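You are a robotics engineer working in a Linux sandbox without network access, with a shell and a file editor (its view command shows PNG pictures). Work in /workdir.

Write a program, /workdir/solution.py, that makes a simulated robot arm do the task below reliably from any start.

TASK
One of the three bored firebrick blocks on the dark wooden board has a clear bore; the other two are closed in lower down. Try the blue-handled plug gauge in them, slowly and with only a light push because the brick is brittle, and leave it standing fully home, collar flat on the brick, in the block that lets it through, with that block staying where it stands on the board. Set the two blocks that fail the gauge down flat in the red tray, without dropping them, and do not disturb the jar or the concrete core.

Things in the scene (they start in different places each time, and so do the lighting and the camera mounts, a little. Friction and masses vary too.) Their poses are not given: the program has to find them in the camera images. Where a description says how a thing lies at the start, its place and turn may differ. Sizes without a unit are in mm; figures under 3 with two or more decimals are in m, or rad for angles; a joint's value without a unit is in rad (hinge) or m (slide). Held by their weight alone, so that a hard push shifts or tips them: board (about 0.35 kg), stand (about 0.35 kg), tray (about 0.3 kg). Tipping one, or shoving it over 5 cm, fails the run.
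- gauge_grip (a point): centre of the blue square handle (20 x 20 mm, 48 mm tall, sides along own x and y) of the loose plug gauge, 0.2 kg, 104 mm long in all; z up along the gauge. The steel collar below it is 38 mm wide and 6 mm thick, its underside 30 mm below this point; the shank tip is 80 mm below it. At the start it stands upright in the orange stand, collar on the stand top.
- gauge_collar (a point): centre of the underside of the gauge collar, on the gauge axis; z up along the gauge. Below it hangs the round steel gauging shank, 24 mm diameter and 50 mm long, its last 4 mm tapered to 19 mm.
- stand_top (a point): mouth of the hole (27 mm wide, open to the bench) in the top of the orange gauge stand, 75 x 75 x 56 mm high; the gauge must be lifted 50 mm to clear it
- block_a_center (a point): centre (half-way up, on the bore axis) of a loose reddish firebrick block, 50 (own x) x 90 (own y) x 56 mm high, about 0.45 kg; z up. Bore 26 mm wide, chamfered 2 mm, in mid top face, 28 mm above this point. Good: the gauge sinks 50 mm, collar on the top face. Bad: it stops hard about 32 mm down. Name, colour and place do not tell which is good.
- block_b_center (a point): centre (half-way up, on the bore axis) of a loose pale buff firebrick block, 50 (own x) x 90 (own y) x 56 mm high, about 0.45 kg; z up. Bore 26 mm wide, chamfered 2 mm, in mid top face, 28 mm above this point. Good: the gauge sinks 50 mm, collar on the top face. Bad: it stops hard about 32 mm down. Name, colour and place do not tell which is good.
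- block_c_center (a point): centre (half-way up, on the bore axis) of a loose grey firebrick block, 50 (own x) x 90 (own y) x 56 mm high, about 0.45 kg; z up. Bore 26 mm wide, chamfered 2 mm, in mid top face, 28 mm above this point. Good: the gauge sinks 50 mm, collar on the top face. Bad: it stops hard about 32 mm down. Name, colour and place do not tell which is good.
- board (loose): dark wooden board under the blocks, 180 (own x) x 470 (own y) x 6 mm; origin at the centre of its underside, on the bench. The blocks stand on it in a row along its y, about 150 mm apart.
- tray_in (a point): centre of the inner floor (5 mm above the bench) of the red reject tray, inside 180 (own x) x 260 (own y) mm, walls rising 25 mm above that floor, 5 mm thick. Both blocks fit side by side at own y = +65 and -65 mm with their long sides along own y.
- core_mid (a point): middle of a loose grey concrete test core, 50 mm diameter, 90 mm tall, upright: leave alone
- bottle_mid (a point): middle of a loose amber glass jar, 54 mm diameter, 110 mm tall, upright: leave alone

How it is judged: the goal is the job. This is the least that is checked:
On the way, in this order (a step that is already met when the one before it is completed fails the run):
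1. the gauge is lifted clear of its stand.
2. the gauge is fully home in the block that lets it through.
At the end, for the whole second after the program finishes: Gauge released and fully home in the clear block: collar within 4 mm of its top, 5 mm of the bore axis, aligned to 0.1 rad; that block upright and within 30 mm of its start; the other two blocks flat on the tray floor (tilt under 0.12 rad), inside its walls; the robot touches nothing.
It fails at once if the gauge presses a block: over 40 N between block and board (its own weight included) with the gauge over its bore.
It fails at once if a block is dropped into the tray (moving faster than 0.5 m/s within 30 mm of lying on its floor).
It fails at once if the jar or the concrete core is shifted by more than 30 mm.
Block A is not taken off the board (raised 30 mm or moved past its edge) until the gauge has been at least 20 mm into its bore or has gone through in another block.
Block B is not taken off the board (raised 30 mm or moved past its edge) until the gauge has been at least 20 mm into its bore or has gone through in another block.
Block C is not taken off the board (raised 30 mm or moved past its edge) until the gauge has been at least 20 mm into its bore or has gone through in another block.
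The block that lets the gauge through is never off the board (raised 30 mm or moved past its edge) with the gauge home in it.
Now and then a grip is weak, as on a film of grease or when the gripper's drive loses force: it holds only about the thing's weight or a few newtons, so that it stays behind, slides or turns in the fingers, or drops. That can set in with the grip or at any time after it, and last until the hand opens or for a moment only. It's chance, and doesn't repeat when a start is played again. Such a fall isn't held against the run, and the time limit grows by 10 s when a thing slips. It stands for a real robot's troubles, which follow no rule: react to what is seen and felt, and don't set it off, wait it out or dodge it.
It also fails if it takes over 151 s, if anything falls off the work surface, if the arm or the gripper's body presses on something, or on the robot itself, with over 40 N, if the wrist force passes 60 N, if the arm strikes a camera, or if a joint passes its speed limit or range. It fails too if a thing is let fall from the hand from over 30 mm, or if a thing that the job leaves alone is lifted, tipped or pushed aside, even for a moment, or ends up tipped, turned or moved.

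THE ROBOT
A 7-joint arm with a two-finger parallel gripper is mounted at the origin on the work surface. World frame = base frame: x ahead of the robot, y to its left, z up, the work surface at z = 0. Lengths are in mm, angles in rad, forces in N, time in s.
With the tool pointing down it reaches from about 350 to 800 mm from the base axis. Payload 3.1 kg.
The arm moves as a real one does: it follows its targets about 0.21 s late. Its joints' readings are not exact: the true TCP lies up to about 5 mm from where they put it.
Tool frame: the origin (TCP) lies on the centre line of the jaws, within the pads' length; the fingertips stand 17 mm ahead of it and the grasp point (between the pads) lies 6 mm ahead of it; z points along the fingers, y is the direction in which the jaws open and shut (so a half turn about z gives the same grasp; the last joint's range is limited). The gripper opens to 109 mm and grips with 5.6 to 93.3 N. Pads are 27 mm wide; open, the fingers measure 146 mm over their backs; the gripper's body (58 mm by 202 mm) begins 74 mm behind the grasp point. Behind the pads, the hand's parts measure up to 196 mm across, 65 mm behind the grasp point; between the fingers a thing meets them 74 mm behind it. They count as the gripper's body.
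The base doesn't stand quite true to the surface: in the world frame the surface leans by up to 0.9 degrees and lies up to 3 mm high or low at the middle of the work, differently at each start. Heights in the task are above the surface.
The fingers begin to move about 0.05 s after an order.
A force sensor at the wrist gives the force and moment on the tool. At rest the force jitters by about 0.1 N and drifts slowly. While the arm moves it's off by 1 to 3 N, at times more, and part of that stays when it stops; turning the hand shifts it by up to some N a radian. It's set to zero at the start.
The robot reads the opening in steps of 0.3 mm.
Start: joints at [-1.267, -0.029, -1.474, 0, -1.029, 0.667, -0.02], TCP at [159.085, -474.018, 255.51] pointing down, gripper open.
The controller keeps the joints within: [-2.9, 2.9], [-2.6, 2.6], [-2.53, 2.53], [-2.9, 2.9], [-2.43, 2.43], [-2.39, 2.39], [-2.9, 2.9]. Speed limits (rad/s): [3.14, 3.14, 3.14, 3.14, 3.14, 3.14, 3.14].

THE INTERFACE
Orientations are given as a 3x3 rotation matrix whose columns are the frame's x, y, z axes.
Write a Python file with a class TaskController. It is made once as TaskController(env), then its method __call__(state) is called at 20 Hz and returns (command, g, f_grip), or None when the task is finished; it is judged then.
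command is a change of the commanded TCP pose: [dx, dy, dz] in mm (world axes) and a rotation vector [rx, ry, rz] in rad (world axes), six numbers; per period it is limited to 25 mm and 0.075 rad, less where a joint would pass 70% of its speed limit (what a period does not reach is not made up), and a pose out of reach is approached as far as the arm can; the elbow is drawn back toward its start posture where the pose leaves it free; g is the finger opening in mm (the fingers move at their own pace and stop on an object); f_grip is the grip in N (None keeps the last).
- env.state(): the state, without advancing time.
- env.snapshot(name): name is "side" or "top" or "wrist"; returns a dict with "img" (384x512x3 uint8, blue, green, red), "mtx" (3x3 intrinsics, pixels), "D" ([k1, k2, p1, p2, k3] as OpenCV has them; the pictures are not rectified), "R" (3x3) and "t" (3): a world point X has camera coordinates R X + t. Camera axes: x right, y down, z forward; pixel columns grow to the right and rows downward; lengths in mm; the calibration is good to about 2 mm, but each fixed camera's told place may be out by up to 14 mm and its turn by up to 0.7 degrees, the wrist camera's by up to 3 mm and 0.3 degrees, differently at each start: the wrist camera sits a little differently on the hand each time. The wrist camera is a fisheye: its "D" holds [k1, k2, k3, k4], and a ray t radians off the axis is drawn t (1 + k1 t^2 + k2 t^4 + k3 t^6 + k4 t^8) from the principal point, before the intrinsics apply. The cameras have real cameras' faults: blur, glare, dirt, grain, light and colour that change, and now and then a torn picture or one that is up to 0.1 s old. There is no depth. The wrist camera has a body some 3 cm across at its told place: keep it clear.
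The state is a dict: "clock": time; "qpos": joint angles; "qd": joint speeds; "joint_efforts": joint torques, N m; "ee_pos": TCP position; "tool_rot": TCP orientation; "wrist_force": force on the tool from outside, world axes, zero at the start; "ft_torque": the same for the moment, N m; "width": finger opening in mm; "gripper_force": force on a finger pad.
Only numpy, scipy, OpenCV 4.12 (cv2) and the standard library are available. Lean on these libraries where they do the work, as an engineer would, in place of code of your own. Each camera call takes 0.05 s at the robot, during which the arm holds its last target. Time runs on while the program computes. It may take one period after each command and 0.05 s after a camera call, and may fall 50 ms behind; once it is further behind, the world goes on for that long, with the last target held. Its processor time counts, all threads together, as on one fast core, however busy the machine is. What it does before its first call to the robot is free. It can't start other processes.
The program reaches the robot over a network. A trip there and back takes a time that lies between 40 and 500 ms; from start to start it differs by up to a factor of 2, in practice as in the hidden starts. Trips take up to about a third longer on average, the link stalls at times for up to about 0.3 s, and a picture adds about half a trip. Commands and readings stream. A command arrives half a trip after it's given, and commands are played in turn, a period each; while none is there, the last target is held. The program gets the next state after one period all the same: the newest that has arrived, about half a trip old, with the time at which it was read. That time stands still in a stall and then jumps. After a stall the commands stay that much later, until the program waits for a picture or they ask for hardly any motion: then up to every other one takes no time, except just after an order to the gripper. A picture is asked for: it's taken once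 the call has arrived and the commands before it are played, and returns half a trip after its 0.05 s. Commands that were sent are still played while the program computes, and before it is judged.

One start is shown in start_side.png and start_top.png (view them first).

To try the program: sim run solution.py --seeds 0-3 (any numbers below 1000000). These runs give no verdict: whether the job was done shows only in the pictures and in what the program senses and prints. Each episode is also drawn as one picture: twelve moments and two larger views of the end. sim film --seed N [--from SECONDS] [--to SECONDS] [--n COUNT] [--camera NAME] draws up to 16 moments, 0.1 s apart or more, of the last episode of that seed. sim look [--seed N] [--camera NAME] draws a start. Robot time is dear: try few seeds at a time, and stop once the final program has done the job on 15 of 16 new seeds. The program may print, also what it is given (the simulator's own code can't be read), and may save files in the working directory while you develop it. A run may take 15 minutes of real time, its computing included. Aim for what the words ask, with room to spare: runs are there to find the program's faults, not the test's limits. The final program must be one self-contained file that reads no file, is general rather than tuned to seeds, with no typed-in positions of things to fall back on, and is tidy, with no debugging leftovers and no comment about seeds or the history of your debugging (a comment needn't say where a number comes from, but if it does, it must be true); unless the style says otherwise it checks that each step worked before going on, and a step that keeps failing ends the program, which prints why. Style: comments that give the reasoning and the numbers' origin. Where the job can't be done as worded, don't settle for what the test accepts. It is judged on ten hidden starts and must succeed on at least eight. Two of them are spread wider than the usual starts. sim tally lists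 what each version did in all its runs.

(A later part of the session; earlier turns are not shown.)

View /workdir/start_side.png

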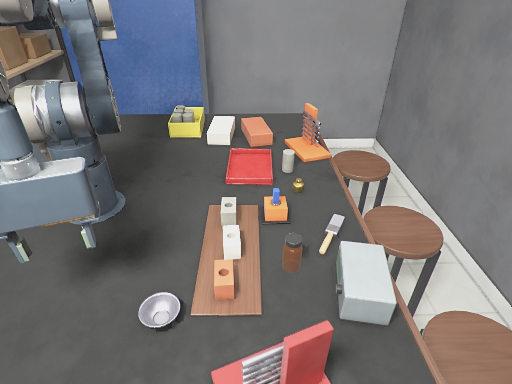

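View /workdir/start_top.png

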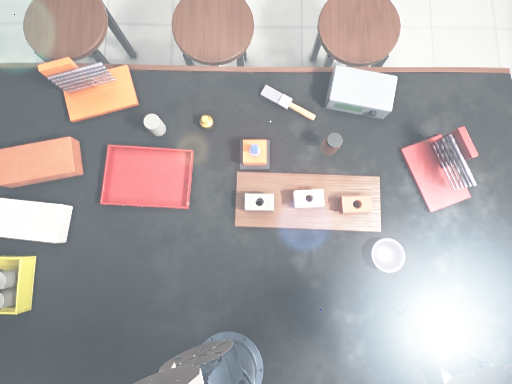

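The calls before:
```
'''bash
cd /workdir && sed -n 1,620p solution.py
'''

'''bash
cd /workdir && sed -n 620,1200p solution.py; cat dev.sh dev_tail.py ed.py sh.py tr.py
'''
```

```text
"""Gauge three bored firebrick blocks, leave the gauge in the clear one, reject the other two.

Seeing: things are found by matching their known outlines to edge directions in the wrist
camera's pictures, then measured by fitting those outlines to the edges. Edges outlast the
changes of light and colour that defeat colour thresholds.

Feeling: news of a contact is up to a second old, and the arm is stiff, so wherever a contact is
expected the command is kept only a little ahead of the last measured height. That bounds the
push whatever the delay is.

The job is written as generators that yield one command per period. Units: mm, rad, N, s.
"""
import copy
import itertools

import cv2
import numpy as np
from scipy import fft, ndimage

PERIOD = 0.05
UP = np.array([0.0, 0.0, 1.0])

# Sizes from the task. Heights on the gauge are counted from the collar's underside.
BLOCK_HEIGHT, BLOCK_WIDTH, BOARD_TOP, STAND_TOP = 56.0, 50.0, 6.0, 56.0
SHANK, HANDLE_TOP, HANDLE_WIDTH, BLOCKED_DEPTH = 50.0, 54.0, 20.0, 32.0
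TRAY_RIM, TRAY_WALL, TRAY_HALF_INSIDE = 30.0, 25.0, np.array([130.0, 90.0])
START_TCP = (159.085, -474.018, 255.51)

# The hand frame is the tool frame turned over: z up, y along the jaws' travel, x to the camera.
TOOL_TO_HAND = np.diag([-1.0, 1.0, -1.0])

# TCP height over the collar: the pads lie wholly on the handle, and the fingertips stay 19 mm
# above the collar, so the handle has room to slide if it is pushed too hard.
GAUGE_HOLD = 42.0
# A 10 N grip was measured to carry at least 19 N along the handle. At 8 N it holds the 2 N gauge
# several times over, and should slide well before the brick's limit of 40 N.
GAUGE_GRIP = 8.0
# TCP depth under a block's top: the pads are above its centre of mass, so it hangs upright, and
# the gripper's body stays above the 110 mm jar.
BLOCK_HOLD = 11.0
# Holds the 4.4 N block many times over, yet is gentle on brittle brick.
BLOCK_GRIP = 20.0
# The arm's stiffness was measured at about 7 N/mm, so this lead pushes with about 10 N.
CREEP_LEAD = 1.4
# Contact threshold: above the sensor's error in slow motion (1 N measured) plus bore friction.
CONTACT = 3.5
# Opening for a lying gauge: 5 mm a side over the handle's 28 mm diagonal.
LYING_OPENING = 38.0
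# A thing seen to have moved this far in the fingers has slipped; firm grips read up to 3 mm.
SLIP = 4.5
# Attempts at a step before giving up.
TRIES = 4
# Least score of an outline match. In trial pictures clutter scored up to 0.66, and the real things
# over 0.8 unless badly overexposed or partly hidden.
MATCH = 0.7


class GiveUp(Exception):
    """A step keeps failing."""


class Unseen(GiveUp):
    """Something cannot be made out in the pictures."""


class Dropped(Exception):
    """The fingers have closed on nothing: what they held is gone."""


# ---------------------------------------------------------------- geometry

def rot_z(angle):
    c, s = np.cos(angle), np.sin(angle)
    return np.array([[c, -s, 0.0], [s, c, 0.0], [0.0, 0.0, 1.0]])


def rot_y(angle):
    c, s = np.cos(angle), np.sin(angle)
    return np.array([[c, 0.0, s], [0.0, 1.0, 0.0], [-s, 0.0, c]])


def wrap(angle, period=2 * np.pi):
    """The angle's equivalent nearest zero, for a shape that repeats every `period`."""
    return (angle + period / 2) % period - period / 2


def bearing(pos):
    return np.arctan2(pos[1], pos[0])


def at_height(pos, z):
    return np.array([pos[0], pos[1], z])


def apart(a, b):
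    """Horizontal distance."""
    return np.hypot(a[0] - b[0], a[1] - b[1])


def reachable_yaw(yaw, pos):
    """With the hand pointing down, the last joint stands at bearing - yaw; its limit is 2.9."""
    return bearing(pos) + np.clip(yaw - bearing(pos), -2.7, 2.7)


def hand_yaw(yaw, period, pos, near):
    """Of the equivalent grasps, the one nearest yaw `near` that the last joint reaches at `pos`."""
    options = near + wrap(yaw - near, period) + period * np.arange(-2, 3)
    return min(options, key=lambda a: abs(a - near) + 100 * abs(reachable_yaw(a, pos) - a))


# An outline is an (n, 6) array: points on a thing's edges, and the edges' directions there.
def segment(a, b, step):
    a, b = np.array(a, float), np.array(b, float)
    length = np.linalg.norm(b - a)
    n = max(int(length / step), 3)
    share = np.linspace(0, 1, n + 2)[1:-1, None]  # corners are left out: blur rounds them
    return np.hstack([a + share * (b - a), np.tile((b - a) / length, (n, 1))])


def rectangle(size_x, size_y, z=0.0, step=3.0):
    x, y = size_x / 2, size_y / 2
    corners = [(x, y, z), (-x, y, z), (-x, -y, z), (x, -y, z), (x, y, z)]
    return np.vstack([segment(a, b, step) for a, b in zip(corners, corners[1:])])


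def arc(diameter, z=0.0, n=48, half_angle=np.pi):
    """Part of a circle about the z axis, centred on the +x direction."""
    a = ((np.arange(n) + 0.5) / n * 2 - 1) * half_angle
    c, s, r = np.cos(a), np.sin(a), diameter / 2
    return np.column_stack([r * c, r * s, np.full(n, z), -s, c, np.zeros(n)])


def placed(outline, pos, rot):
    return np.hstack([outline[:, :3] @ rot.T + pos, outline[:, 3:] @ rot.T])


# Outlines of top faces, long side along x so that a thing's yaw is also the yaw to grasp it with.
BLOCK_FACE = rectangle(90, BLOCK_WIDTH)
# The bore tells a block from clutter, but its chamfer makes a vague edge: it is not measured on.
BLOCK_WITH_BORE = np.vstack([BLOCK_FACE, arc(27)])
STAND_FACE = rectangle(75, 75)
TRAY_EDGE = rectangle(269, 189, step=6)  # 1 mm under size: the rim is rounded
HANDLE_END = rectangle(19, 19, step=1.5)  # 1 mm under size: the pictures show rounded edges
# What the wrist camera sees of a gauge between the fingers: the fronts of the collar and of the
# handle's foot, the handle's sides, and the back of its end. (The front of the end has highlights.)
GAUGE_HELD = np.vstack(
    [arc(37.5, 6, 24, 0.8), segment((9.3, -9, 6), (9.3, 9, 6), 1), segment((-9, -9, 53.5), (-9, 9, 53.5), 1)]
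    + [segment((9.3, y, 53.5), end, 3) for y in (-9.5, 9.5) for end in ((9.3, y, 6), (-9, y, 53.5))])
# Of a held block it sees the bore and the front of the top; the pads hide the sides beyond that.
BLOCK_HELD = np.vstack([BLOCK_FACE[BLOCK_FACE[:, 0] > 14], arc(28, n=16)])
# A gauge seen from the side (from +x): the shank's flanks and the near rims of collar and tip.
GAUGE_ROUND_PARTS = np.vstack([segment((0, y, -46), (0, y, -2), 2) for y in (-12, 12)]
                              + [arc(38, 0, 16, 1.4), arc(38, 6, 16, 1.4), arc(19, -SHANK, 30, 1.2)])
# A lying gauge in plan, about its middle: flanks, ends, and the collar where it stands out.
GAUGE_LYING = np.vstack([rectangle(104, 23, step=2)]
                        + [segment((x, y * 12, 0), (x, y * 19, 0), 1) for x in (-4, 2) for y in (-1, 1)])


class Thing:
    """A thing with a flat top: its outline, the centre of that top and its yaw."""

    def __init__(self, outline, pos, yaw):
        self.outline, self.pos, self.yaw = outline, np.array(pos, float), yaw

    def edges(self):
        return placed(self.outline, self.pos, rot_z(self.yaw))

    def local(self, points):
        return (points - self.pos) @ rot_z(self.yaw)

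    def clearance(self, points):
        """Least distance of the points from the box that stands under the top; negative inside."""
        local = self.local(points)
        gaps = np.column_stack([np.abs(local[:, :2]) - self.outline[:, :2].max(axis=0), local[:, 2]])
        return gaps.max(axis=1).min()


class Gauge:
    """The gauge as seen at rest: the centre of the collar's underside, the direction from there
    to the handle's end, and the yaw of a hand that would grip it."""

    def __init__(self, pos, axis, yaw):
        self.pos, self.axis, self.yaw = pos, axis / np.linalg.norm(axis), yaw
        self.lying = self.axis[2] < 0.7

    def at(self, along):
        return self.pos + along * self.axis


def hand_points(opening):
    """Points on the fingers, the hand's wide parts and its body, hand frame (sizes from the task)."""
    layers = [(27, opening + 37, z) for z in range(-17, 50, 11)] + [(27, opening + 87, 59)]
    layers += [(58, 202, z) for z in (68, 90, 115)]
    return np.vstack([rectangle(x, y, z, 6)[:, :3] for x, y, z in layers])


# ---------------------------------------------------------------- vision

class View:
    """One picture with its calibration."""

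    def __init__(self, shot, fisheye):
        self.fisheye = fisheye
        self.mtx, self.dist = np.array(shot["mtx"], float), np.array(shot["D"], float)
        self.rot, self.t = np.array(shot["R"], float), np.array(shot["t"], float)
        # Stuck pixels are replaced by the local median; a light blur evens out the grain.
        raw = shot["img"]
        median = cv2.medianBlur(raw, 3)
        stuck = cv2.absdiff(raw, median).max(axis=2, keepdims=True) > 60
        self.img = cv2.GaussianBlur(np.where(stuck, median, raw).astype(np.float32), (0, 0), 0.7)

    @property
    def centre(self):
        return -self.rot.T @ self.t

    def project(self, points):
        """Pixels of points: OpenCV's formulas, without the cost of its Jacobians on large grids."""
        p = points @ self.rot.T + self.t
        off_axis = np.maximum(np.hypot(p[..., 0], p[..., 1]), 1e-9)
        if self.fisheye:
            a = np.minimum(np.arctan2(off_axis, p[..., 2]), 1.5)
            radius = a * np.polyval([*self.dist[::-1], 1], a * a)
        else:
            # Beyond the picture's corners the polynomial folds back, so it is frozen there.
            a = off_axis / np.maximum(p[..., 2], 1e-3)
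            radius = a * np.polyval([*self.dist[[4, 1, 0]], 1], np.minimum(a * a, 0.8))
        return p[..., :2] * (radius / off_axis)[..., None] * np.diag(self.mtx)[:2] + self.mtx[:2, 2]

    def inside(self, pixels):
        height, width = self.img.shape[:2]
        rows = 250 if self.fisheye else height - 2  # the hand's body fills the wrist view below this
        u, v = pixels[..., 0], pixels[..., 1]
        return (u > 1) & (u < width - 2) & (v > 1) & (v < rows)

    def sample(self, pixels):
        return cv2.remap(self.img, pixels.astype(np.float32), None, cv2.INTER_LINEAR,
                         borderMode=cv2.BORDER_REPLICATE)

    def stress_blue(self):
        """The same picture with blueness amplified, so that the handle's outline beats its shading."""
        view = copy.copy(self)
        blue, green, red = cv2.split(self.img)
        grey = (blue + green + red) / 3
        view.img = cv2.merge([4 * np.maximum(blue - (green + red) / 2, 0), grey, grey])
        return view

    def colour(self, points):
        """Median blue, green and red at the points."""
        return np.median(self.sample(self.project(points)[None])[0], axis=0)


class Plan:
    """A picture redrawn as a plan of one horizontal plane, where outlines have their true size."""

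    def __init__(self, view, centre, half_size, pitch):
        half_x, half_y = np.broadcast_to(half_size, 2)
        x, y = np.meshgrid(np.arange(-half_x, half_x, pitch), np.arange(-half_y, half_y, pitch),
                           indexing="ij")
        self.pitch, self.grid = pitch, centre + np.stack([x, y, 0 * x], axis=-1)
        pixels = view.project(self.grid)
        img, seen = view.sample(pixels), view.inside(pixels)
        gx, gy = cv2.Sobel(img, cv2.CV_32F, 0, 1), cv2.Sobel(img, cv2.CV_32F, 1, 0)
        # Squaring the complex gradient drops its sign; dividing by its energy drops its contrast.
        # The floor, scaled to the picture's own grain, keeps noise from counting as edges.
        energy = (gx * gx + gy * gy).sum(axis=2)
        floor = 300 + (4 * np.median(energy[seen]) if seen.any() else 0)
        field = ((gx + 1j * gy) ** 2).sum(axis=2) / (energy + floor) * seen
        self.shape = [fft.next_fast_len(n) for n in field.shape]
        self.spectrum = fft.fft2(field.astype(np.complex64), self.shape)

    def search(self, outline, period, count=1):
        """The best places for an outline as (score, position, yaw); a perfect match scores 1."""
        rows, cols = self.grid.shape[:2]
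        best, best_yaw = np.full((rows, cols), -1.0), np.zeros((rows, cols))
        radius = np.hypot(outline[:, 0], outline[:, 1]).max()
        # Yaws are spaced so that the outline's far points are never a whole cell off.
        for yaw in np.arange(0, period, 1.8 * self.pitch / radius):
            turned = placed(outline, 0.0, rot_z(yaw))
            cells = np.rint(turned[:, :2] / self.pitch).astype(int) % self.shape
            kernel = np.zeros(self.shape, np.complex64)
            np.add.at(kernel, tuple(cells.T), -(turned[:, 3] + 1j * turned[:, 4]) ** 2 / len(turned))
            score = fft.ifft2(self.spectrum * fft.fft2(kernel).conj()).real[:rows, :cols]
            best_yaw[score > best] = yaw
            best = np.maximum(best, score)
        peaks = np.argwhere(best == ndimage.maximum_filter(best, int(1.5 * radius / self.pitch)))
        peaks = peaks[np.argsort(-best[tuple(peaks.T)])[:count]]
        return [(best[i, j], self.grid[i, j], best_yaw[i, j]) for i, j in peaks]


def find_edges(view, edges, reach):
    """For each outline point, the strongest edge within `reach` pixels across it.

    Returns the edge pixels, the normals there, and weights that fade out for faint edges.
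    """
    pixels = view.project(edges[:, :3])
    along = view.project(edges[:, :3] + edges[:, 3:]) - pixels
    along /= np.maximum(np.linalg.norm(along, axis=1, keepdims=True), 1e-9)
    normal = along[:, ::-1] * [1, -1]
    steps = np.arange(-reach - 1, reach + 1.01, 0.5)
    line = pixels[:, None] + steps[:, None] * normal[:, None]
    profile = sum(view.sample(line + k * along[:, None]) for k in (-1, 0, 1)) / 3
    slope = np.linalg.norm(profile[:, 2:] - profile[:, :-2], axis=2)
    steps, mid = steps[2:-2], slope[:, 1:-1]
    is_peak = (mid >= slope[:, :-2]) & (mid > slope[:, 2:])
    k = np.argmax(mid * is_peak * np.exp(-0.5 * (steps / reach) ** 2), axis=1)
    n = np.arange(len(k))
    a, b, c = slope[n, k], slope[n, k + 1], slope[n, k + 2]
    offset = steps[k] + 0.25 * (a - c) / np.minimum(a - 2 * b + c, -1e-6)  # parabola's vertex
    good = is_peak[n, k] & view.inside(pixels)
    return pixels + np.where(good, offset, 0)[:, None] * normal, normal, good * b * b / (b * b + 36)


def fit_edges(view, model, guess, sigma, reaches=(4, 3, 2, 1.5)):
    """Fit the parameters of `model` (parameters -> outline) to a picture's edges.

    `sigma` says how far each parameter may plausibly be from `guess`. Each round finds the edges
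    anew and takes one robust Gauss-Newton step. Returns the parameters and their support: the
    share of the outline that lies on a clear edge.
    """
    guess, sigma = np.array(guess, float), np.array(sigma, float)
    x, unit = np.zeros(len(guess)), np.eye(len(guess))

    def misses(x):
        return ((view.project(model(guess + x * sigma)[:, :3]) - found) * normal).sum(axis=1)

    for reach in reaches:
        found, normal, weight = find_edges(view, model(guess + x * sigma), reach)
        miss = misses(x)
        jac = np.column_stack([(misses(x + 0.01 * e) - miss) / 0.01 for e in unit])
        step = np.zeros(len(x))
        for _ in range(6):
            weighted = jac.T * (weight / (1 + ((miss + jac @ step) / (0.3 * reach)) ** 2))
            step = -np.linalg.solve(weighted @ jac + unit, weighted @ miss + x)
        x += step
    return guess + x * sigma, float(np.mean(weight * (np.abs(misses(x)) < 0.8)))


def refine(view, thing, sigma=(8, 8, 5, 0.1), reaches=(4, 3, 2, 1.5), visible=slice(None)):
    """Update a thing's pose from a picture, if enough of its outline is seen there."""
    outline = thing.outline[visible]
    pose, support = fit_edges(view, lambda q: placed(outline, q[:3], rot_z(q[3])),
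                              [*thing.pos, thing.yaw], sigma, reaches)
    if support > 0.6:
        thing.pos, thing.yaw = pose[:3], pose[3]
    return support > 0.6


def relocate(view, thing, oblique=False):
    """Measure a block or the stand anew, allowing for it to be some 30 mm from where it was.

    Its height follows from its apparent size. In an oblique picture a side face may add to that,
    so there the known height is kept and edges are sought only close by.
    """
    pattern = BLOCK_WITH_BORE if thing.outline is BLOCK_FACE else thing.outline
    _, pos, yaw = Plan(view, thing.pos, 80, 1.5).search(pattern, np.pi)[0]
    found = Thing(thing.outline, pos, yaw)
    if not (refine(view, found, (3, 3, 0.05, 0.05), (2, 1.5, 1.5)) if oblique else refine(view, found)):
        return False
    thing.pos, thing.yaw = found.pos, found.yaw
    return True


def refine_tray(view, tray, visible):
    """Update the tray's pose from a near picture. Its walls show several parallel edges, so the
    fit is started from several places and the one kept that best parts red from not red."""
    outline = tray.outline[visible]

    def model(q):
        return placed(outline, q[:3], rot_z(q[3]))

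    def contrast(fit):
        edges = model(fit[0])
        inner, outer = (view.sample(view.project(edges[:, :3] + k * np.cross(edges[:, 3:], UP))[None])[0]
                        for k in (-2, 2))
        return np.mean((inner - outer) @ [0, -1, 1])

    fits = [fit_edges(view, model, [*(tray.pos + shift), tray.yaw], (10, 10, 8, 0.05), (8, 4, 2, 1.5))
            for shift in itertools.product((-5, 5), (-9, 0, 9), (-7, 0, 7))]
    pose, support = max(fits, key=contrast)
    if support > 0.6:
        tray.pos, tray.yaw = pose[:3], pose[3]


def workspace_plan(view, z, pitch):
    """A plan that covers the arm's reach ahead of the base, with room for the things' outlines."""
    return Plan(view, np.array([550.0, 0.0, z]), (330, 640), pitch)


def find_blocks(view):
    """The best three block outlines that form a row with about 150 mm between neighbours.

    The row is judged as a whole, since the reddish block can be faint against the board.
    """
    plan = workspace_plan(view, BOARD_TOP + BLOCK_HEIGHT, 2.5)
    matches = sorted((m for m in plan.search(BLOCK_WITH_BORE, np.pi, 8) if m[0] > 0.5), key=lambda m: m[1][1])
    rows = [(a, b, c) for a, b, c in itertools.combinations(matches, 3)
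            if 100 < apart(a[1], b[1]) < 210 and 100 < apart(b[1], c[1]) < 210
            and apart((a[1] + c[1]) / 2, b[1]) < 90 and a[0] + b[0] + c[0] > 3 * MATCH]
    if not rows:
        return None
    return [Thing(BLOCK_FACE, pos, yaw) for _, pos, yaw in max(rows, key=lambda r: sum(m[0] for m in r))]


def find_outline(view, outline, z, period, pitch):
    """The best match of an outline in the workspace, if it is good enough."""
    score, pos, yaw = workspace_plan(view, z, pitch).search(outline, period)[0]
    return Thing(outline, pos, yaw) if score > MATCH else None


def find_things(view):
    return {"blocks": find_blocks(view),
            "stand": find_outline(view, STAND_FACE, STAND_TOP, np.pi / 2, 2.5),
            "tray": find_outline(view, TRAY_EDGE, TRAY_RIM, np.pi, 4.0)}


def find_standing_gauge(view, spot, rises, within):
    """The upright gauge, with its collar one of `rises` above `spot` and its handle's end `within`
    mm of that place, or None. The collar is fitted apart from the handle, as the gauge may slant."""
    # The handle hides the back of the collar, except from straight above.
    seen = np.pi if apart(view.centre, spot) < 20 else 1.5
    collar = placed(arc(37.5, 6, 40, seen), 0.0, rot_z(bearing(view.centre - spot)))

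    def model(q):
        return np.vstack([placed(HANDLE_END, q[:3], rot_z(q[3])),
                          placed(collar, q[:3] - [q[4], q[5], HANDLE_TOP], np.eye(3))])

    fits = []
    for rise in rises:
        end = spot + (rise + HANDLE_TOP) * UP
        for _, pos, yaw in Plan(view, end, 22 + within, 0.7).search(HANDLE_END, np.pi / 2, 3):
            blue, _, red = view.colour(pos + 0.6 * HANDLE_END[:, :3] @ rot_z(yaw).T)
            if apart(pos, end) < within and blue > red - 25:  # glare can turn it white
                fits.append(fit_edges(view, model, [*pos, yaw, 0, 0], (1, 1, 0.02, 0.05, 2, 2), (2.5, 2, 1.5)))
    pose, support = max(fits, key=lambda f: f[1], default=(None, 0))
    if support < 0.45:
        return None
    span = np.array([pose[4], pose[5], HANDLE_TOP])
    return Gauge(pose[:3] - span, span, pose[3])


def gauge_from_side(view, pos, axis, handle_width):
    """Outline of the gauge seen from the side. The handle's width there depends on its roll."""
    side = np.cross(axis, view.centre - pos)
    side /= np.linalg.norm(side)
    half = handle_width / 2
    handle = [segment((0, y, 9), (0, y, 51), 1.5) for y in (-half, half)]
    # Of the end's two rims, the one that stands out depends on the side the camera is on.
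    rim = 9 * np.sign(HANDLE_TOP - axis @ (view.centre - pos))
    handle.append(segment((rim, -8, HANDLE_TOP), (rim, 8, HANDLE_TOP), 0.8))
    return placed(np.vstack([GAUGE_ROUND_PARTS, *handle]), pos, np.column_stack([np.cross(side, axis), side, axis]))


def find_lying_gauge(view, spot, half_size):
    """The gauge lying near `spot`, taken to be level and at that height, or None."""
    stressed = view.stress_blue()
    handle = np.array(list(itertools.product(range(-50, -8, 4), range(-10, 11, 4), [0])))

    def blueness(pos, yaw):
        return stressed.sample(view.project(pos + handle @ rot_z(yaw).T)[None])[..., 0].mean()

    def model(q):
        return gauge_from_side(view, np.array([q[0], q[1], spot[2]]), -rot_z(q[2])[:, 0], q[3])

    for score, pos, yaw in Plan(view, spot, half_size, 1.6).search(GAUGE_LYING, np.pi, 6):
        # The outline is much the same from either end; the colour tells which is the handle.
        yaw = max((yaw, yaw + np.pi), key=lambda a: blueness(pos, a))
        if score > 0.53 and blueness(pos, yaw) > 25 + blueness(pos, yaw + np.pi):
            starts = [pos + k * rot_z(yaw)[:, 0] for k in (-3, 0, 3, 6)]
            fits = [fit_edges(stressed, model, [*p[:2], yaw, 23], (3, 3, 0.1, 3), (3, 2, 1.5)) for p in starts]
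            pose, _ = max(fits, key=lambda f: f[1])
            return Gauge(at_height(pose, spot[2]), -rot_z(pose[2])[:, 0], pose[2])
    return None


def triangulate(sightings, along):
    """A point on the gauge's axis from (gauge, view) pairs, each of which had to guess its height:
    the point nearest the cameras' lines of sight."""
    matrix, vector = np.zeros((3, 3)), np.zeros(3)
    for gauge, view in sightings:
        ray = gauge.at(along) - view.centre
        across = np.eye(3) - np.outer(ray, ray) / (ray @ ray)
        matrix, vector = matrix + across, vector + across @ view.centre
    return np.linalg.solve(matrix, vector)


def find_bystanders(view, blocks):
    """Boxes round the jar and the core, and round anything else off the board that looks like them.

    Their round tops are alike enough in size and height for one search, if the boxes are generous.
    """
    matches = workspace_plan(view, 100, 2.5).search(arc(48), 0.01, 4)
    return [Thing(rectangle(76, 76), at_height(pos, 115), 0.0) for score, pos, _ in matches
            if score > 0.62 and min(apart(pos, block.pos) for block in blocks) > 130]


def measure_slide(view, outline, origin, slides, sigma):
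    """How far a held thing has slid up (+) or down the fingers from `origin`; None if unseen."""
    fits = [fit_edges(view, lambda q: placed(outline, q[:3], rot_y(q[3])),
                      [*(origin + slide * UP), 0.0], sigma, (2, 2, 1.5)) for slide in slides]
    # Most grips hold, so a slide has to be better supported than no slide.
    pose, support = max(fits, key=lambda f: f[1] + 0.06 * (abs(f[0][2] - origin[2]) < SLIP))
    return pose[2] - origin[2] if support > 0.35 else None


# ---------------------------------------------------------------- the arm

class Arm:
    """Motion, gripper and wrist camera. The commanded pose is (x, y, z, yaw, lean), where lean
    is a turn about the jaws' axis. Yaw is not wrapped, so the last joint never winds up."""

    def __init__(self, env):
        self.env = env
        # The camera's told pose on the hand, taken while the arm still stands dead still.
        shot = env.snapshot("wrist")
        self.state = env.state()
        hand = np.array(self.state["tool_rot"]) @ TOOL_TO_HAND
        self.mount = shot["R"] @ hand, shot["t"] + shot["R"] @ self.state["ee_pos"]
        # Commands count from the nominal start; the first readings sag some 10 mm below it.
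        self.pose = np.array([*START_TCP, bearing(hand[:, 0]), 0.0])
        self.opening, self.grip = 109.0, GAUGE_GRIP
        self.held_width = None  # width of what is held, while a drop is watched for
        self.camera_error = np.zeros(3)  # true minus told place of the camera, hand frame

    @property
    def pos(self):
        return self.pose[:3].copy()

    @property
    def yaw(self):
        return self.pose[3]

    @property
    def lean(self):
        return self.pose[4]

    @property
    def rot(self):
        return rot_z(self.yaw) @ rot_y(self.lean)

    @property
    def force(self):
        return np.array(self.state["wrist_force"])

    def step(self, change=np.zeros(5)):
        before = self.rot
        self.pose = self.pose + change
        turn = cv2.Rodrigues(self.rot @ before.T)[0].ravel() if change[3:].any() else np.zeros(3)
        self.state = yield np.r_[change[:3], turn], self.opening, self.grip
        if self.held_width and self.state["width"] < self.held_width - 8:
            self.held_width = None
            raise Dropped

    def hold(self, seconds):
        for _ in range(round(seconds / PERIOD)):
            yield from self.step()

    def move(self, pos, yaw=None, lean=None, speed=350.0):
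        """Straight move with a sine-shaped speed that peaks at no more than `speed`."""
        change = np.array([*pos, self.yaw if yaw is None else yaw, self.lean if lean is None else lean]) - self.pose
        length, turn = np.linalg.norm(change[:3]), np.linalg.norm(change[3:])
        # The turn stays under the 1.5 rad/s that a command may ask for, and the acceleration
        # under 1 m/s^2, which adds only a tenth of its weight to the load on a grip.
        duration = max(np.pi / 2 * max(length / speed, turn / 1.35), np.pi * np.sqrt(length / 2000))
        share = (1 - np.cos(np.linspace(0, np.pi, int(duration / PERIOD) + 2))) / 2
        for part in np.diff(share):
            yield from self.step(part * change)

    def to_height(self, z, speed=200.0):
        yield from self.move(at_height(self.pos, z), speed=speed)

    def set_fingers(self, opening, grip):
        """Order an opening and allow for the travel (the fingers were measured at 200 mm/s)."""
        self.held_width = None
        self.opening, self.grip = opening, grip
        yield from self.hold(0.35)

    def look(self):
        """A wrist picture with the arm at rest, since a picture may be 0.1 s older than its pose.

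        It is taken only after all commands have been played, so it also brings `state` up to date.
        """
        for attempt in range(4):
            yield from self.hold(0.55)
            view = View(self.env.snapshot("wrist"), fisheye=True)
            view.t = view.t - self.mount[0] @ self.camera_error
            self.state = self.env.state()
            turn = self.rot @ TOOL_TO_HAND @ np.transpose(self.state["tool_rot"])
            lacking = np.r_[self.pos - self.state["ee_pos"], cv2.Rodrigues(turn)[0].ravel()]
            size = max(np.linalg.norm(lacking[:3]) / 4, np.linalg.norm(lacking[3:]) / 0.02)
            if size < 1:
                return view
            if np.linalg.norm(self.force) > 20:
                raise GiveUp("the hand is held up by something")
            # At first the arm may only be late. After that, the controller has dropped a part of
            # the commands that a joint's limit forbade, and it is asked for again.
            periods = int(size) + 4 if attempt else 0
            for _ in range(periods):
                self.state = yield lacking / periods, self.opening, self.grip
        raise GiveUp(f"the arm cannot reach {self.pos.round()}")

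    def move_camera(self, spot, z, yaw=None):
        """Bring the camera over `spot`, as nearly as the reach allows, with the TCP at height `z`."""
        camera = -self.mount[0].T @ self.mount[1]
        yaw = reachable_yaw(self.yaw if yaw is None else yaw, spot)
        tcp = spot - rot_z(yaw) @ camera
        radius = np.hypot(tcp[0], tcp[1])
        yield from self.move(at_height(tcp * np.clip(radius, 320, 790) / radius, z), yaw, 0.0)

    def in_hand(self, view):
        """The same picture, calibrated in the hand frame."""
        view = copy.copy(view)
        view.rot, view.t = self.mount[0], self.mount[1] - self.mount[0] @ self.camera_error
        return view

    def feel_down(self, end, zones, speed=14.0):
        """Go down to TCP height `end` or to a contact. Call it with the arm at rest.

        `zones` lists (top, bottom, lead): TCP heights between which a contact is expected, and
        how far the command may lead the measured height there. Returns the contact's force and
        the TCP height, or None for the force if nothing was met.
```

```text
        the TCP height, or None for the force if nothing was met.
        """
        rest, pressing, clock = self.force, 0, self.state["clock"]
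        for _ in range(round(25 / PERIOD)):
            force, z = self.force - rest, self.state["ee_pos"][2]
            if self.state["clock"] > clock:
                pressing = pressing + 1 if force[2] > CONTACT else 0
                clock = self.state["clock"]
            if pressing >= 2 or force[2] > 2 * CONTACT:
                # Take the push off: joint friction holds the arm unless it is sent a little back.
                yield from self.step(np.array([0, 0, z + 0.8 - self.pose[2], 0, 0]))
                return force, z
            if z < end + 0.5:
                break
            floor = max([end, z - 10] + [min(top, z - lead) for top, bottom, lead in zones if z > bottom])
            # Give way to side forces, slowly enough to stay stable with a second of delay.
            side = np.sign(force[:2]) * np.clip(np.abs(force[:2]) - 1.0, 0, 5) * 0.15 * PERIOD
            yield from self.step(np.array([*side, np.clip(floor - self.pose[2], -speed * PERIOD, 0), 0, 0]))
        return None, self.state["ee_pos"][2]


# ---------------------------------------------------------------- the job

class TaskController:
    def __init__(self, env):
        self.env, self.arm = env, Arm(env)
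        self.blocks = self.stand = self.tray = self.bystanders = None
        self.grasp = None  # the collar's centre in the hand frame, as it was gripped
        self.nudge = None  # correction of the tip's place, learnt from missing a hole with this grip
        self.askew = 0.0  # the gauge's turn about the jaws' axis: zero unless picked up lying
        self.job = self.run()
        next(self.job)

    def __call__(self, state):
        try:
            return self.job.send(state)
        except StopIteration:
            return None

    def report(self, text):
        print(f"{self.arm.state['clock']:6.1f} s  {text}")

    def run(self):
        self.arm.state = yield
        try:
            yield from self.survey()
            gauge = yield from self.calibrate()
            good = yield from self.gauge_blocks(gauge)
            yield from self.reject_blocks(good)
            self.report("done: the gauge is home and both rejects are in the tray")
        except GiveUp as reason:
            self.report(f"giving up: {reason}")

    def look_until(self, measure, what):
        """Take pictures until `measure` makes something of one. One may be torn, and glare depends
        on the viewpoint, so the later ones are taken from a little aside. Returns result and picture."""
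        arm = self.arm
        for shift in ((0, 0, 0), (0, 0, 0), (-20, 20, 0), (0, -40, 0)):
            if any(shift):
                yield from arm.move(arm.pos + rot_z(arm.yaw) @ shift)
            view = yield from arm.look()
            result = measure(view)
            if result:
                return result, view
        raise Unseen(f"cannot see {what}")

    # ------------------------------------------------------------ finding things

    def survey(self):
        """Find everything roughly, from high over the middle of the arm's reach.

        The wrist camera is nearer and better calibrated than the fixed ones. The top camera,
        whose picture is taken while the arm is still out of its way, only serves to aim it at
        whatever it misses from there.
        """
        arm = self.arm
        top = self.env.snapshot("top")
        yield from arm.move((500, -50, 350), 0.0, speed=450)
        view = yield from arm.look()
        found = find_things(view)
        for name in found:
            if not found[name]:
                hint = find_things(View(top, fisheye=False))[name]
                if hint:
                    yield from arm.move_camera((hint[1] if name == "blocks" else hint).pos, 280)
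                found[name], _ = yield from self.look_until(lambda v: find_things(v)[name], "the " + name)
        self.blocks, self.stand, self.tray = found["blocks"], found["stand"], found["tray"]
        self.bystanders = find_bystanders(view, self.blocks)

    def calibrate(self):
        """Find the error in the camera's told place by viewing the stand from two hand yaws.

        The error turns with the hand and the stand does not. Both views are from straight above,
        where no side face can be taken for the top. The second yaw is the one that the gauge is
        then gripped with. Returns the gauge.
        """
        arm, stand = self.arm, self.stand
        height = stand.pos[2] + HANDLE_TOP + 40

        def measure(view):
            return relocate(view, stand) and find_standing_gauge(view, stand.pos, [0.0], 5)

        arm.opening = 50.0
        yield from arm.move_camera(stand.pos, height, bearing(stand.pos) + 0.8)
        gauge, _ = yield from self.look_until(measure, "the gauge in its stand")
        first_pos, first_rot = stand.pos, arm.rot
        yield from arm.move_camera(stand.pos, height, self.gauge_yaw(gauge))
        gauge, _ = yield from self.look_until(measure, "the gauge in its stand")
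        error = np.linalg.solve((first_rot - arm.rot)[:2, :2], (stand.pos - first_pos)[:2])
        # The told errors of the camera and of the joints could not make more than this.
        if np.linalg.norm(error) < 8:
            arm.camera_error = np.r_[error, 0.0]
        correction = arm.rot @ arm.camera_error + (first_pos[2] - stand.pos[2]) / 2 * UP
        stand.pos, gauge.pos = stand.pos + correction, gauge.pos + correction
        return gauge

    @staticmethod
    def gauge_yaw(gauge):
        """Of the square handle's four grasps, one with the camera to the right and outward, so
        that the arm need not stretch to bring it over the stand."""
        return hand_yaw(gauge.yaw, np.pi / 2, gauge.pos, bearing(gauge.pos) - 1.2)

    def see_standing_gauge(self, seat):
        """Let go if need be, and measure the gauge standing in `seat`; None if it is not there.

        The height of its handle is triangulated from an oblique picture and one from straight
        above, so "home" is seen for itself and not inferred from how far the hand went.
        """
        arm = self.arm
        rises = [0.0] if seat is self.stand else [0.0, SHANK - BLOCKED_DEPTH]
        clear = seat.pos[2] + rises[-1] + HANDLE_TOP + 35  # the fingertips are 17 mm lower
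        yield from arm.set_fingers(50.0, GAUGE_GRIP)
        yield from arm.to_height(max(clear, arm.pos[2]))
        try:
            yield from arm.move(at_height(seat.pos, clear), reachable_yaw(arm.yaw, seat.pos), 0.0)
            oblique = yield from self.look_until(
                lambda v: find_standing_gauge(v, seat.pos, rises, 14), "the gauge in the hole")
            yield from arm.move_camera(seat.pos, clear)
            above = yield from self.look_until(
                lambda v: relocate(v, seat) and find_standing_gauge(v, seat.pos, rises, 8), "the gauge in the hole")
        except Unseen:
            return None
        seen_rise = triangulate((oblique, above), HANDLE_TOP)[2] - HANDLE_TOP - seat.pos[2]
        rise = min(rises, key=lambda r: abs(r - seen_rise))
        self.report(f"the collar stands {seen_rise:.1f} mm over the hole")
        gauge = above[0]
        # Only two heights are possible, and they are known better than the triangulated one.
        gauge.pos[2] = seat.pos[2] + (rise if abs(rise - seen_rise) < 5 else seen_rise)
        return gauge

    # ------------------------------------------------------------ gauging

    def gauge_blocks(self, gauge):
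        """Try the blocks until the gauge stands home in one, and return that one.

        `gauge` is the gauge as last seen at rest, or None while it is held; `seat` is the thing
        whose hole it is in or is going to, if any.
        """
        # The block nearest the stand comes first, which keeps the way there clear of the jar and
        # the core. Should all three stop the gauge, one has jammed it, so they are tried again.
        seat = self.stand
        to_try = 2 * sorted(self.blocks, key=lambda block: apart(block.pos, seat.pos))
        for _ in range(len(to_try) + TRIES):
            try:
                if (yield from self.pick_up_gauge(gauge, seat)):
                    seat = to_try[0]
                    if (yield from self.try_block(seat)):
                        self.report("this block stops the gauge")
                        to_try, gauge = to_try[1:], None
                        if not to_try:
                            raise GiveUp("no block lets the gauge through")
                        continue
            except Dropped:
                self.report("the gauge has left the fingers")
            # The gauge is home, or the grip is in doubt: let go and see how it stands by itself.
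            gauge = None
            if seat and apart(self.arm.state["ee_pos"], seat.pos) < 25:
                gauge = yield from self.see_standing_gauge(seat)
            if not gauge:
                gauge, seat = yield from self.find_fallen_gauge()
            if seat in self.blocks:
                rise = gauge.pos[2] - seat.pos[2]
                if rise < 1:
                    self.report("the gauge stands home")
                    return seat
                if abs(rise - SHANK + BLOCKED_DEPTH) < 1 and seat is to_try[0] and len(to_try) > 1:
                    self.report("this block stops the gauge")
                    to_try = to_try[1:]
        raise GiveUp("the gauge cannot be got home")

    def pick_up_gauge(self, gauge, seat):
        """Get the gauge upright, firmly held and at carrying height. False if that fails."""
        if gauge and gauge.lying:
            return (yield from self.take_lying_gauge(gauge))
        if gauge and not (yield from self.take_gauge(gauge)):
            self.report("the gauge is not in the fingers")
            return False
        arm = self.arm
        yield from arm.to_height(max(self.carrying_height(), arm.pos[2] + 20), 110)
        slide = self.gauge_slide((yield from arm.look()))
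        wedged = arm.force[2] < -5  # the gauge weighs 2 N; with a block stuck on it, over 6
        if seat and (slide or wedged):
            self.report("the gauge slid or wedged while it was lifted: putting it back to grip it anew")
            yield from self.insert(seat, slide)
            return False
        return True

    def carrying_height(self):
        """TCP height with the tip 28 mm over the blocks: as far as the handle can slide and still be held."""
        return self.tcp_for_tip(self.blocks[1].pos + 28 * UP)[2]

    def take_gauge(self, gauge):
        """Grip the standing gauge from above and note where it sits in the hand."""
        arm, yaw = self.arm, self.gauge_yaw(gauge)
        # Stopped part way, a gauge can slant in its bore. The jaws square it in one direction; in
        # the other the hand follows the slant, unless that is too small to tell from noise.
        lean = gauge.axis @ rot_z(yaw)[:, 0]
        lean *= abs(lean) > 0.025
        tcp = gauge.at(GAUGE_HOLD)
        arm.opening = 50.0
        yield from arm.move(at_height(tcp, arm.pos[2]), yaw, lean)
        yield from arm.move(tcp, speed=120)
        yield from arm.hold(0.45)  # the arm lags its target; the fingers hardly do
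        yield from arm.set_fingers(0.0, GAUGE_GRIP)
        view = arm.in_hand((yield from arm.look()))
        if abs(arm.state["width"] - HANDLE_WIDTH) > 4:
            return False
        # One picture hardly tells height from distance ahead, but the height is known here: the
        # gauge is still seated. The jaws have centred it, give or take the camera's error.
        height = gauge.pos[2] - arm.state["ee_pos"][2]
        self.grasp, support = fit_edges(view, lambda q: placed(GAUGE_HELD, q, np.eye(3)),
                                        (0, 0, height), (1, 1, 0.02), (3, 2, 1.5))
        if support < 0.35:
            self.grasp = np.array([0, 0, height])
        arm.held_width, self.askew, self.nudge = HANDLE_WIDTH, 0.0, np.zeros(3)
        if lean:  # straighten it about its tip, so that it cannot wedge on the way out
            yield from arm.move(at_height(gauge.at(-SHANK), arm.pos[2]), lean=0.0)
        return True

    def gauge_slide(self, view):
        """How far the gauge has slid up the fingers since it was gripped; 0 if that can't be seen."""
        if self.askew:
            return 0.0
        slide = measure_slide(self.arm.in_hand(view), GAUGE_HELD, self.grasp,
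                              np.arange(-27, 22, 3), (0.03, 0.5, 2, 0.001))
        return slide if slide and abs(slide) > SLIP else 0.0

    def tcp_for_tip(self, tip, slide=0.0):
        """The TCP position that puts the held gauge's tip at `tip`."""
        return tip - self.arm.rot @ self.grasp - (slide - SHANK) * UP

    def try_block(self, block):
        """Carry the gauge to a block and push it in. True if it is firmly held and was stopped
        part way; otherwise it is ready to be let go."""
        arm = self.arm
        if self.askew:  # the joints' errors differ with the hand leaning: keep what it sees apart
            block = copy.copy(block)
        # Standing back puts the camera nearly over the block, with the gauge out of the way.
        back = self.tcp_for_tip(block.pos) - arm.rot @ [65, 15, 0]
        yield from arm.move(at_height(back, arm.pos[2]))
        _, view = yield from self.look_until(lambda v: relocate(v, block), "the block")
        slide = min(self.gauge_slide(view), 0.0)  # hanging free, it can only have slid down
        depth, slide = yield from self.insert(block, slide)
        return not slide and not self.askew and depth < (BLOCKED_DEPTH + SHANK) / 2

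    def insert(self, seat, slide):
        """Feel the gauge into a hole until it stops. Returns its depth and its slide in the fingers."""
        arm = self.arm
        # Heights are good to about 2 mm, but only to about 6 with the hand leaning.
        doubt, lead = (7, 1.8) if self.askew else (2.5, CREEP_LEAD)
        for search in (-4.5, 9, -13.5, 18, 0):
            yield from arm.move(self.tcp_for_tip(seat.pos + 6 * UP, slide), speed=150)
            # A last look with the tip at the mouth leaves no travel for the arm's errors to grow
            # in. Only the side of the seat toward the camera is clear of the gauge and fingers.
            view = yield from arm.look()
            visible = (seat.edges()[:, :3] - seat.pos) @ arm.rot[:, 0] > 2
            refine(view, seat, (0.5, 0.5, 0.05, 0.01), (1.5, 1.5), visible)
            slide = self.gauge_slide(view)
            mouth = self.tcp_for_tip(seat.pos, slide) + self.nudge
            yield from arm.move(at_height(mouth, arm.pos[2]))
            # Contacts are expected at the mouth, at the obstruction and at the collar. The mouth's
            # chamfer yields, so more lead is allowed there.
            z = mouth[2]
            zones = [(z + doubt, z - 2 - doubt, 2.2),
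< truncated lines 285-351 >
... self.report("the gauge is standing on its tip")
        return Gauge(pos, UP, gauge.yaw), None

    def plan_lying_grasp(self, gauge, alongs, leans, turns):
        """A grasp (TCP, yaw, lean) of the lying gauge that clears the other things, or None.

        It is chosen among places along the axis, leans, and turns from the gauge's own yaw;
        earlier ones are preferred.
        """
        hand, options = hand_points(LYING_OPENING), []
        for turn, lean, along in itertools.product(turns, leans, alongs):
            wanted = bearing(gauge.pos) + wrap(gauge.yaw + turn - bearing(gauge.pos))
            yaw = reachable_yaw(wanted, gauge.pos)
            rot = rot_z(yaw) @ rot_y(lean)
            # The grasp point (6 mm ahead of the TCP) goes 3 mm over the axis, to spare the fingertips.
            tcp = gauge.at(along) + 3 * UP + 6 * rot[:, 2]
            gap = min(t.clearance(tcp + hand @ rot.T) for t in (*self.blocks, self.stand, *self.bystanders))
            # The wrist joint, 355 mm behind the TCP, must be neither at the base nor out of reach.
            # Closing jaws turn the gauge into line, but only from a modest angle.
            wrist = np.hypot(*(tcp + 355 * rot[:, 2])[:2])
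            if gap > 0 and 270 < wrist < 800 and abs(wrap(yaw - gauge.yaw, np.pi)) < 0.4:
                options.append((min(gap, 5), tcp, yaw, lean))
        return max(options, key=lambda option: option[0])[1:] if options else None

    def grip_lying_gauge(self, tcp, yaw, lean):
        """Go down on the lying gauge and grip it firmly, as its weight now has leverage."""
        arm = self.arm
        arm.opening = LYING_OPENING
        yield from arm.move(at_height(tcp, 200), yaw, lean)
        yield from arm.to_height(tcp[2] + 10, 180)
        yield from arm.look()
        yield from arm.feel_down(tcp[2], [(np.inf, -np.inf, 3.0)])
        yield from arm.set_fingers(0.0, 40.0)
        yield from arm.look()
        if not 16 < arm.state["width"] < 31:
            self.report("the gauge is not in the fingers")
            return False
        arm.held_width = HANDLE_WIDTH
        return True

    def take_lying_gauge(self, gauge):
        """Pick up the lying gauge and turn it upright. It is gripped properly again in the next bore.

        The hand leans back over the handle's end. The quarter turn that stands the gauge up then
        leaves it leaning the other way rather than level, with its camera facing the shank.
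        """
        arm, middle = self.arm, self.blocks[1].pos
        plan = self.plan_lying_grasp(gauge, (34, 42, 27), (-0.7, -0.55, -0.4), (0, -0.25, 0.25))
        if not plan:
            yield from self.shift_lying_gauge(gauge)
            return False
        if not (yield from self.grip_lying_gauge(*plan)):
            return False
        askew = -np.arccos(gauge.axis[2]) - arm.lean
        grasp = arm.rot.T @ (gauge.pos - arm.state["ee_pos"]) * [1, 0, 1]  # the jaws have centred it
        yield from arm.to_height(200)
        # Upright, the hand leans along the row toward the tray: nothing tall stands that way.
        yield from arm.move(at_height(middle, 200), bearing(self.tray.pos - middle), -askew)
        view = arm.in_hand((yield from arm.look()))

        def model(q):
            return gauge_from_side(view, q[:3], rot_y(q[3]) @ UP, q[4])

        # It rolls a little as the jaws square its handle, so it is measured again in the hand.
        fits = [fit_edges(view, model, [*(grasp + k * rot_y(askew) @ UP), askew + turn, 21], (3, 2, 3, 0.08, 2))
                for k in (-6, -3, 0, 3, 6) for turn in (-0.12, 0, 0.12)]
        pose, support = max(fits, key=lambda f: f[1])
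        self.grasp, self.askew = (pose[:3], pose[3]) if support > 0.4 else (grasp, askew)
        arm.grip, self.nudge = 2 * GAUGE_GRIP, np.zeros(3)
        yield from arm.move(at_height(middle, 180), lean=-self.askew)
        yield from arm.to_height(self.carrying_height())
        return True

    def shift_lying_gauge(self, gauge):
        """Take a gauge whose handle is hemmed in by its shank, and lay it on the robot's side of the row."""
        arm, middle = self.arm, self.blocks[1].pos
        plan = self.plan_lying_grasp(gauge, (-21, -32, 27, 38), (0.0,), (0, np.pi, -0.3, 0.3))
        if not plan:
            raise GiveUp("the gauge lies where the fingers cannot get at it")
        self.report("the handle is hemmed in: moving the gauge into the open")
        if (yield from self.grip_lying_gauge(*plan)):
            place = middle * (1 - 140 / np.hypot(*middle[:2]))
            # It lands about as high as it lay, and no higher than if it lay on the board.
            landing = min(arm.pos[2], middle[2] - BLOCK_HEIGHT + 30)
            yield from arm.to_height(150)
            yield from arm.move(at_height(place, 150), hand_yaw(bearing(place) + np.pi / 2, np.pi, place, arm.yaw))
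            yield from arm.to_height(landing + 10, 180)
            yield from arm.look()
            yield from arm.feel_down(landing - 20, [(np.inf, -np.inf, 3.0)])
            yield from arm.to_height(arm.pos[2] + 5)  # the fingertips must not open against the board's edge
            yield from arm.set_fingers(LYING_OPENING + 6, GAUGE_GRIP)

    # ------------------------------------------------------------ rejecting

    def reject_blocks(self, good):
        """Move the other two to the tray, the nearer first and to its far half, so that neither
        has to pass the other."""
        rejects = sorted((b for b in self.blocks if b is not good), key=lambda b: apart(b.pos, self.tray.pos))
        for block, half in zip(rejects, (1, -1)):
            yield from self.see_block(block)
            for _ in range(TRIES):
                try:
                    hold = yield from self.take_block(block, good)
                    if hold:
                        yield from self.carry_block(block, hold, good, half)
                except Dropped:
                    self.report("the block has left the fingers")
                    block.pos = at_height(self.arm.state["ee_pos"], block.pos[2])
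                    yield from self.see_block(block, 270)  # from higher up, for a wider view
                yield from self.see_block(block)
                # The first must also leave room for the second.
                if self.lies_in_tray(block) and (half < 0 or apart(block.pos, self.tray_place(good, half)) < 15):
                    self.report("a reject lies flat in the tray")
                    break
            else:
                raise GiveUp("a block cannot be got into the tray")

    def see_block(self, block, height=BOARD_TOP + BLOCK_HEIGHT + HANDLE_TOP + 45):
        """Let go if need be, and measure a block from above, searching around where it last was.

        At the usual height the fingertips pass 28 mm over the standing gauge.
        """
        arm = self.arm
        yield from arm.set_fingers(80.0, BLOCK_GRIP)
        yield from arm.to_height(height)
        yaw = hand_yaw(block.yaw, np.pi, block.pos, bearing(block.pos) - np.pi / 2)
        yield from arm.move_camera(block.pos, height, yaw)
        others = [b for b in self.blocks if b is not block]

        def measure(view):
            matches = Plan(view, block.pos, 220, 2.0).search(BLOCK_WITH_BORE, np.pi, 4)
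            for score, pos, yaw in sorted(matches, key=lambda m: apart(m[1], block.pos)):
                found = Thing(BLOCK_FACE, pos, yaw)
                if score > 0.6 and all(apart(pos, b.pos) > 35 for b in others) and refine(view, found):
                    block.pos, block.yaw = found.pos, found.yaw
                    return True
            return False

        yield from self.look_until(measure, "the block standing upright")

    def lies_in_tray(self, block):
        """A top that is level, clear of the walls and at about the right height can only be that
        of a block flat on the floor."""
        inside = np.abs(self.tray.local(block.edges()[:, :3])[:, :2]) < TRAY_HALF_INSIDE - 2
        return inside.all() and abs(block.pos[2] - self.tray.pos[2] + TRAY_WALL - BLOCK_HEIGHT) < 12

    def block_slide(self, view, hold):
        """How far the held block has slid up the fingers (down is negative); None if unseen."""
        return measure_slide(self.arm.in_hand(view), BLOCK_HELD, hold * UP, range(-30, 4, 3), (1, 1, 2, 0.03))

    def take_block(self, block, good):
        """Grip a block across its width and lift it a little. Returns how far the TCP is under
        its top, or None if it does not come along."""
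        arm = self.arm
        # The gripper's body begins 68 mm over the TCP and must stay over the standing gauge.
        hold = float(np.clip(block.pos[2] + 68 - (good.pos[2] + HANDLE_TOP + 4), 3, BLOCK_HOLD))
        unladen = arm.force[2]
        yield from arm.move(at_height(block.pos, arm.pos[2]), hand_yaw(block.yaw, np.pi, block.pos, arm.yaw))
        yield from arm.move(block.pos - hold * UP, speed=180)
        yield from arm.hold(0.45)
        yield from arm.set_fingers(0.0, BLOCK_GRIP)
        yield from arm.hold(0.3)
        # Only 10 mm at first: a block that stays behind is then still between the fingers.
        yield from arm.to_height(arm.pos[2] + 10, 60)
        slide = self.block_slide((yield from arm.look()), hold)
        if slide is None:  # unseen: go by whether the hand carries most of the block's 4.4 N
            slide = 0.0 if unladen - arm.force[2] > 3 else -10.0
        if abs(arm.state["width"] - BLOCK_WIDTH) < 4 and slide > -SLIP:
            arm.held_width = BLOCK_WIDTH
            return hold
        self.report("the block did not come along")
        landing = block.pos[2] - hold - slide
        yield from self.set_down(landing, landing - 2)
        return None

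    def tray_place(self, good, half):
        """Top centre of a block lying in the half of the tray far from (+1) or near (-1) the board.

        60 mm from the middle leaves 25 mm to the end wall and 30 mm between the blocks.
        """
        axis = rot_z(self.tray.yaw)[:, 0]
        axis *= np.sign(axis @ (self.tray.pos - good.pos))
        return self.tray.pos + half * 60 * axis + (BLOCK_HEIGHT - TRAY_WALL) * UP

    def carry_block(self, block, hold, good, half):
        """Carry the held block low, round the gauge rather than over it, and set it down.

        A block that slips then has a short fall, and not onto the finished work.
        """
        arm = self.arm
        # Its underside passes 28 mm over the rim, as far as it can slide and still be held. That
        # also clears low clutter beside the board, such as the 40 mm bowl.
        rim = max(self.tray.pos[2], good.pos[2] - BLOCK_HEIGHT - BOARD_TOP + TRAY_RIM)
        height = rim + 28 + BLOCK_HEIGHT - hold
        yield from arm.to_height(height, 150)
        place = self.tray_place(good, half)
        for via in detour(arm.pos, place, good):
            yield from arm.move(at_height(via, height), speed=300)
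        yield from arm.move(at_height(place, height), hand_yaw(self.tray.yaw, np.pi, place, arm.yaw), speed=300)
        view = yield from arm.look()
        refine_tray(view, self.tray, (self.tray.edges()[:, :3] - arm.pos) @ arm.rot[:, 0] > -20)
        block.pos, block.yaw = self.tray_place(good, half), self.tray.yaw
        slide = self.block_slide(view, hold)
        # A block whose place in the fingers can't be seen may hang as low as they can hold it.
        unslid = block.pos[2] - hold
        landing = unslid - (-25 if slide is None else min(slide, 0))
        yield from arm.move(at_height(block.pos, landing + 7), hand_yaw(block.yaw, np.pi, place, arm.yaw), speed=100)
        yield from arm.look()
        yield from self.set_down(landing if slide is not None else unslid, unslid - 12)

    def set_down(self, landing, lowest):
        """Lower the held block until its support takes its weight, about at TCP height `landing`."""
        # 2 mm of lead is 14 N. Higher up, where a contact is unlikely, twice that is still safe.
        yield from self.arm.feel_down(lowest, [(np.inf, -np.inf, 4.0), (landing + 3, -np.inf, 2.0)])


def detour(start, goal, obstacle):
    """Waypoints that take a block past the block `obstacle`, if that is in the way.

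    They pass on the robot's side, as the stand is on the other. 105 mm clears two turned blocks'
    half widths (38 mm each) and leaves room for a finger.
    """
    line = np.linspace(start, goal, 50)
    if min(apart(point, obstacle.pos) for point in line) > 110:
        return []
    along = rot_z(obstacle.yaw)[:, 0]
    along *= np.sign(along @ (goal - obstacle.pos))
    side = np.cross(UP, along)
    side *= -np.sign(side @ obstacle.pos)
    return [obstacle.pos + 105 * side + k * along for k in (-105, 90) if k > along @ (start - obstacle.pos) - 40]
#!/bin/bash
cat solution.py dev_tail.py $2 > dev.py; sim run dev.py --seeds $1


import pickle as _pk, time as _tm, traceback as _tb
_Base=TaskController
class _Env:
    def __init__(s,e): s.e=e; s.shots=[]
    def state(s): return s.e.state()
    def snapshot(s,n):
        d=s.e.snapshot(n); s.shots.append((n,d,s.e.state())); return d
class TaskController(_Base):
    def __init__(s,env):
        s._e=_Env(env); s._log=[]; super().__init__(s._e)
    def __call__(s,st):
        try: r=super().__call__(st)
        except Exception: print(_tb.format_exc()); r=None
        s._log.append((st,s.arm.pose.copy()))
        if r is not None and 'HOOK' in globals(): r=HOOK(s,st,r)
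        if r is None or st['clock']>149 and len(s._log)%40==0:
            if not hasattr(s,'_fn'): s._fn='d/run_%d.pkl'%int(_tm.time()*10); print(s._fn)
            _pk.dump((s._log,s._e.shots),open(s._fn,'wb'))
        return r
s=open('solution.py').read()
def rep(a,b):
    global s
    assert s.count(a)==1,(s.count(a),a)
    s=s.replace(a,b)
def between(a,b,new):
    global s
    assert s.count(a)==1,a
    i=s.index(a); j=s.index(b,i) if b else len(s)
    s=s[:i]+new+s[j:]
def save(): open('solution.py','w').write(s)
import pickle,sys,numpy as np,cv2
l,sh=pickle.load(open(sys.argv[1],'rb'))
idx=[int(a) for a in sys.argv[3:]] or range(len(sh))
mode=sys.argv[2]
I=[]
for i in idx:
    n,d,st=sh[i]; im=d['img']
    im={'f':lambda:im[:270].copy(),'z':lambda:cv2.resize(im[110:260,205:365],None,fx=3,fy=3,interpolation=cv2.INTER_CUBIC),'m':lambda:cv2.resize(im[:260,130:440],None,fx=3,fy=3,interpolation=cv2.INTER_CUBIC)}[mode]()
    cv2.putText(im,'%d %.1f'%(i,st['clock']),(3,14),0,.5,(0,255,0)); I.append(im)
w=2 if mode=='m' else 4
while len(I)%w: I.append(I[0]*0)
cv2.imwrite('m.png',np.vstack([np.hstack(I[i:i+w]) for i in range(0,len(I),w)]))
import pickle,sys,numpy as np
np.set_printoptions(precision=1,suppress=True,linewidth=200)
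l,sh=pickle.load(open(sys.argv[1],'rb'));a,b=map(float,sys.argv[2:4]);k=int(sys.argv[4]) if len(sys.argv)>4 else 2
for st,p in l[::k]:
    if a<=st['clock']<=b: print('%.2f'%st['clock'],p[:3],st['ee_pos'],st['wrist_force'],'%.1f %.1f'%(st['width'],st['gripper_force']))
```

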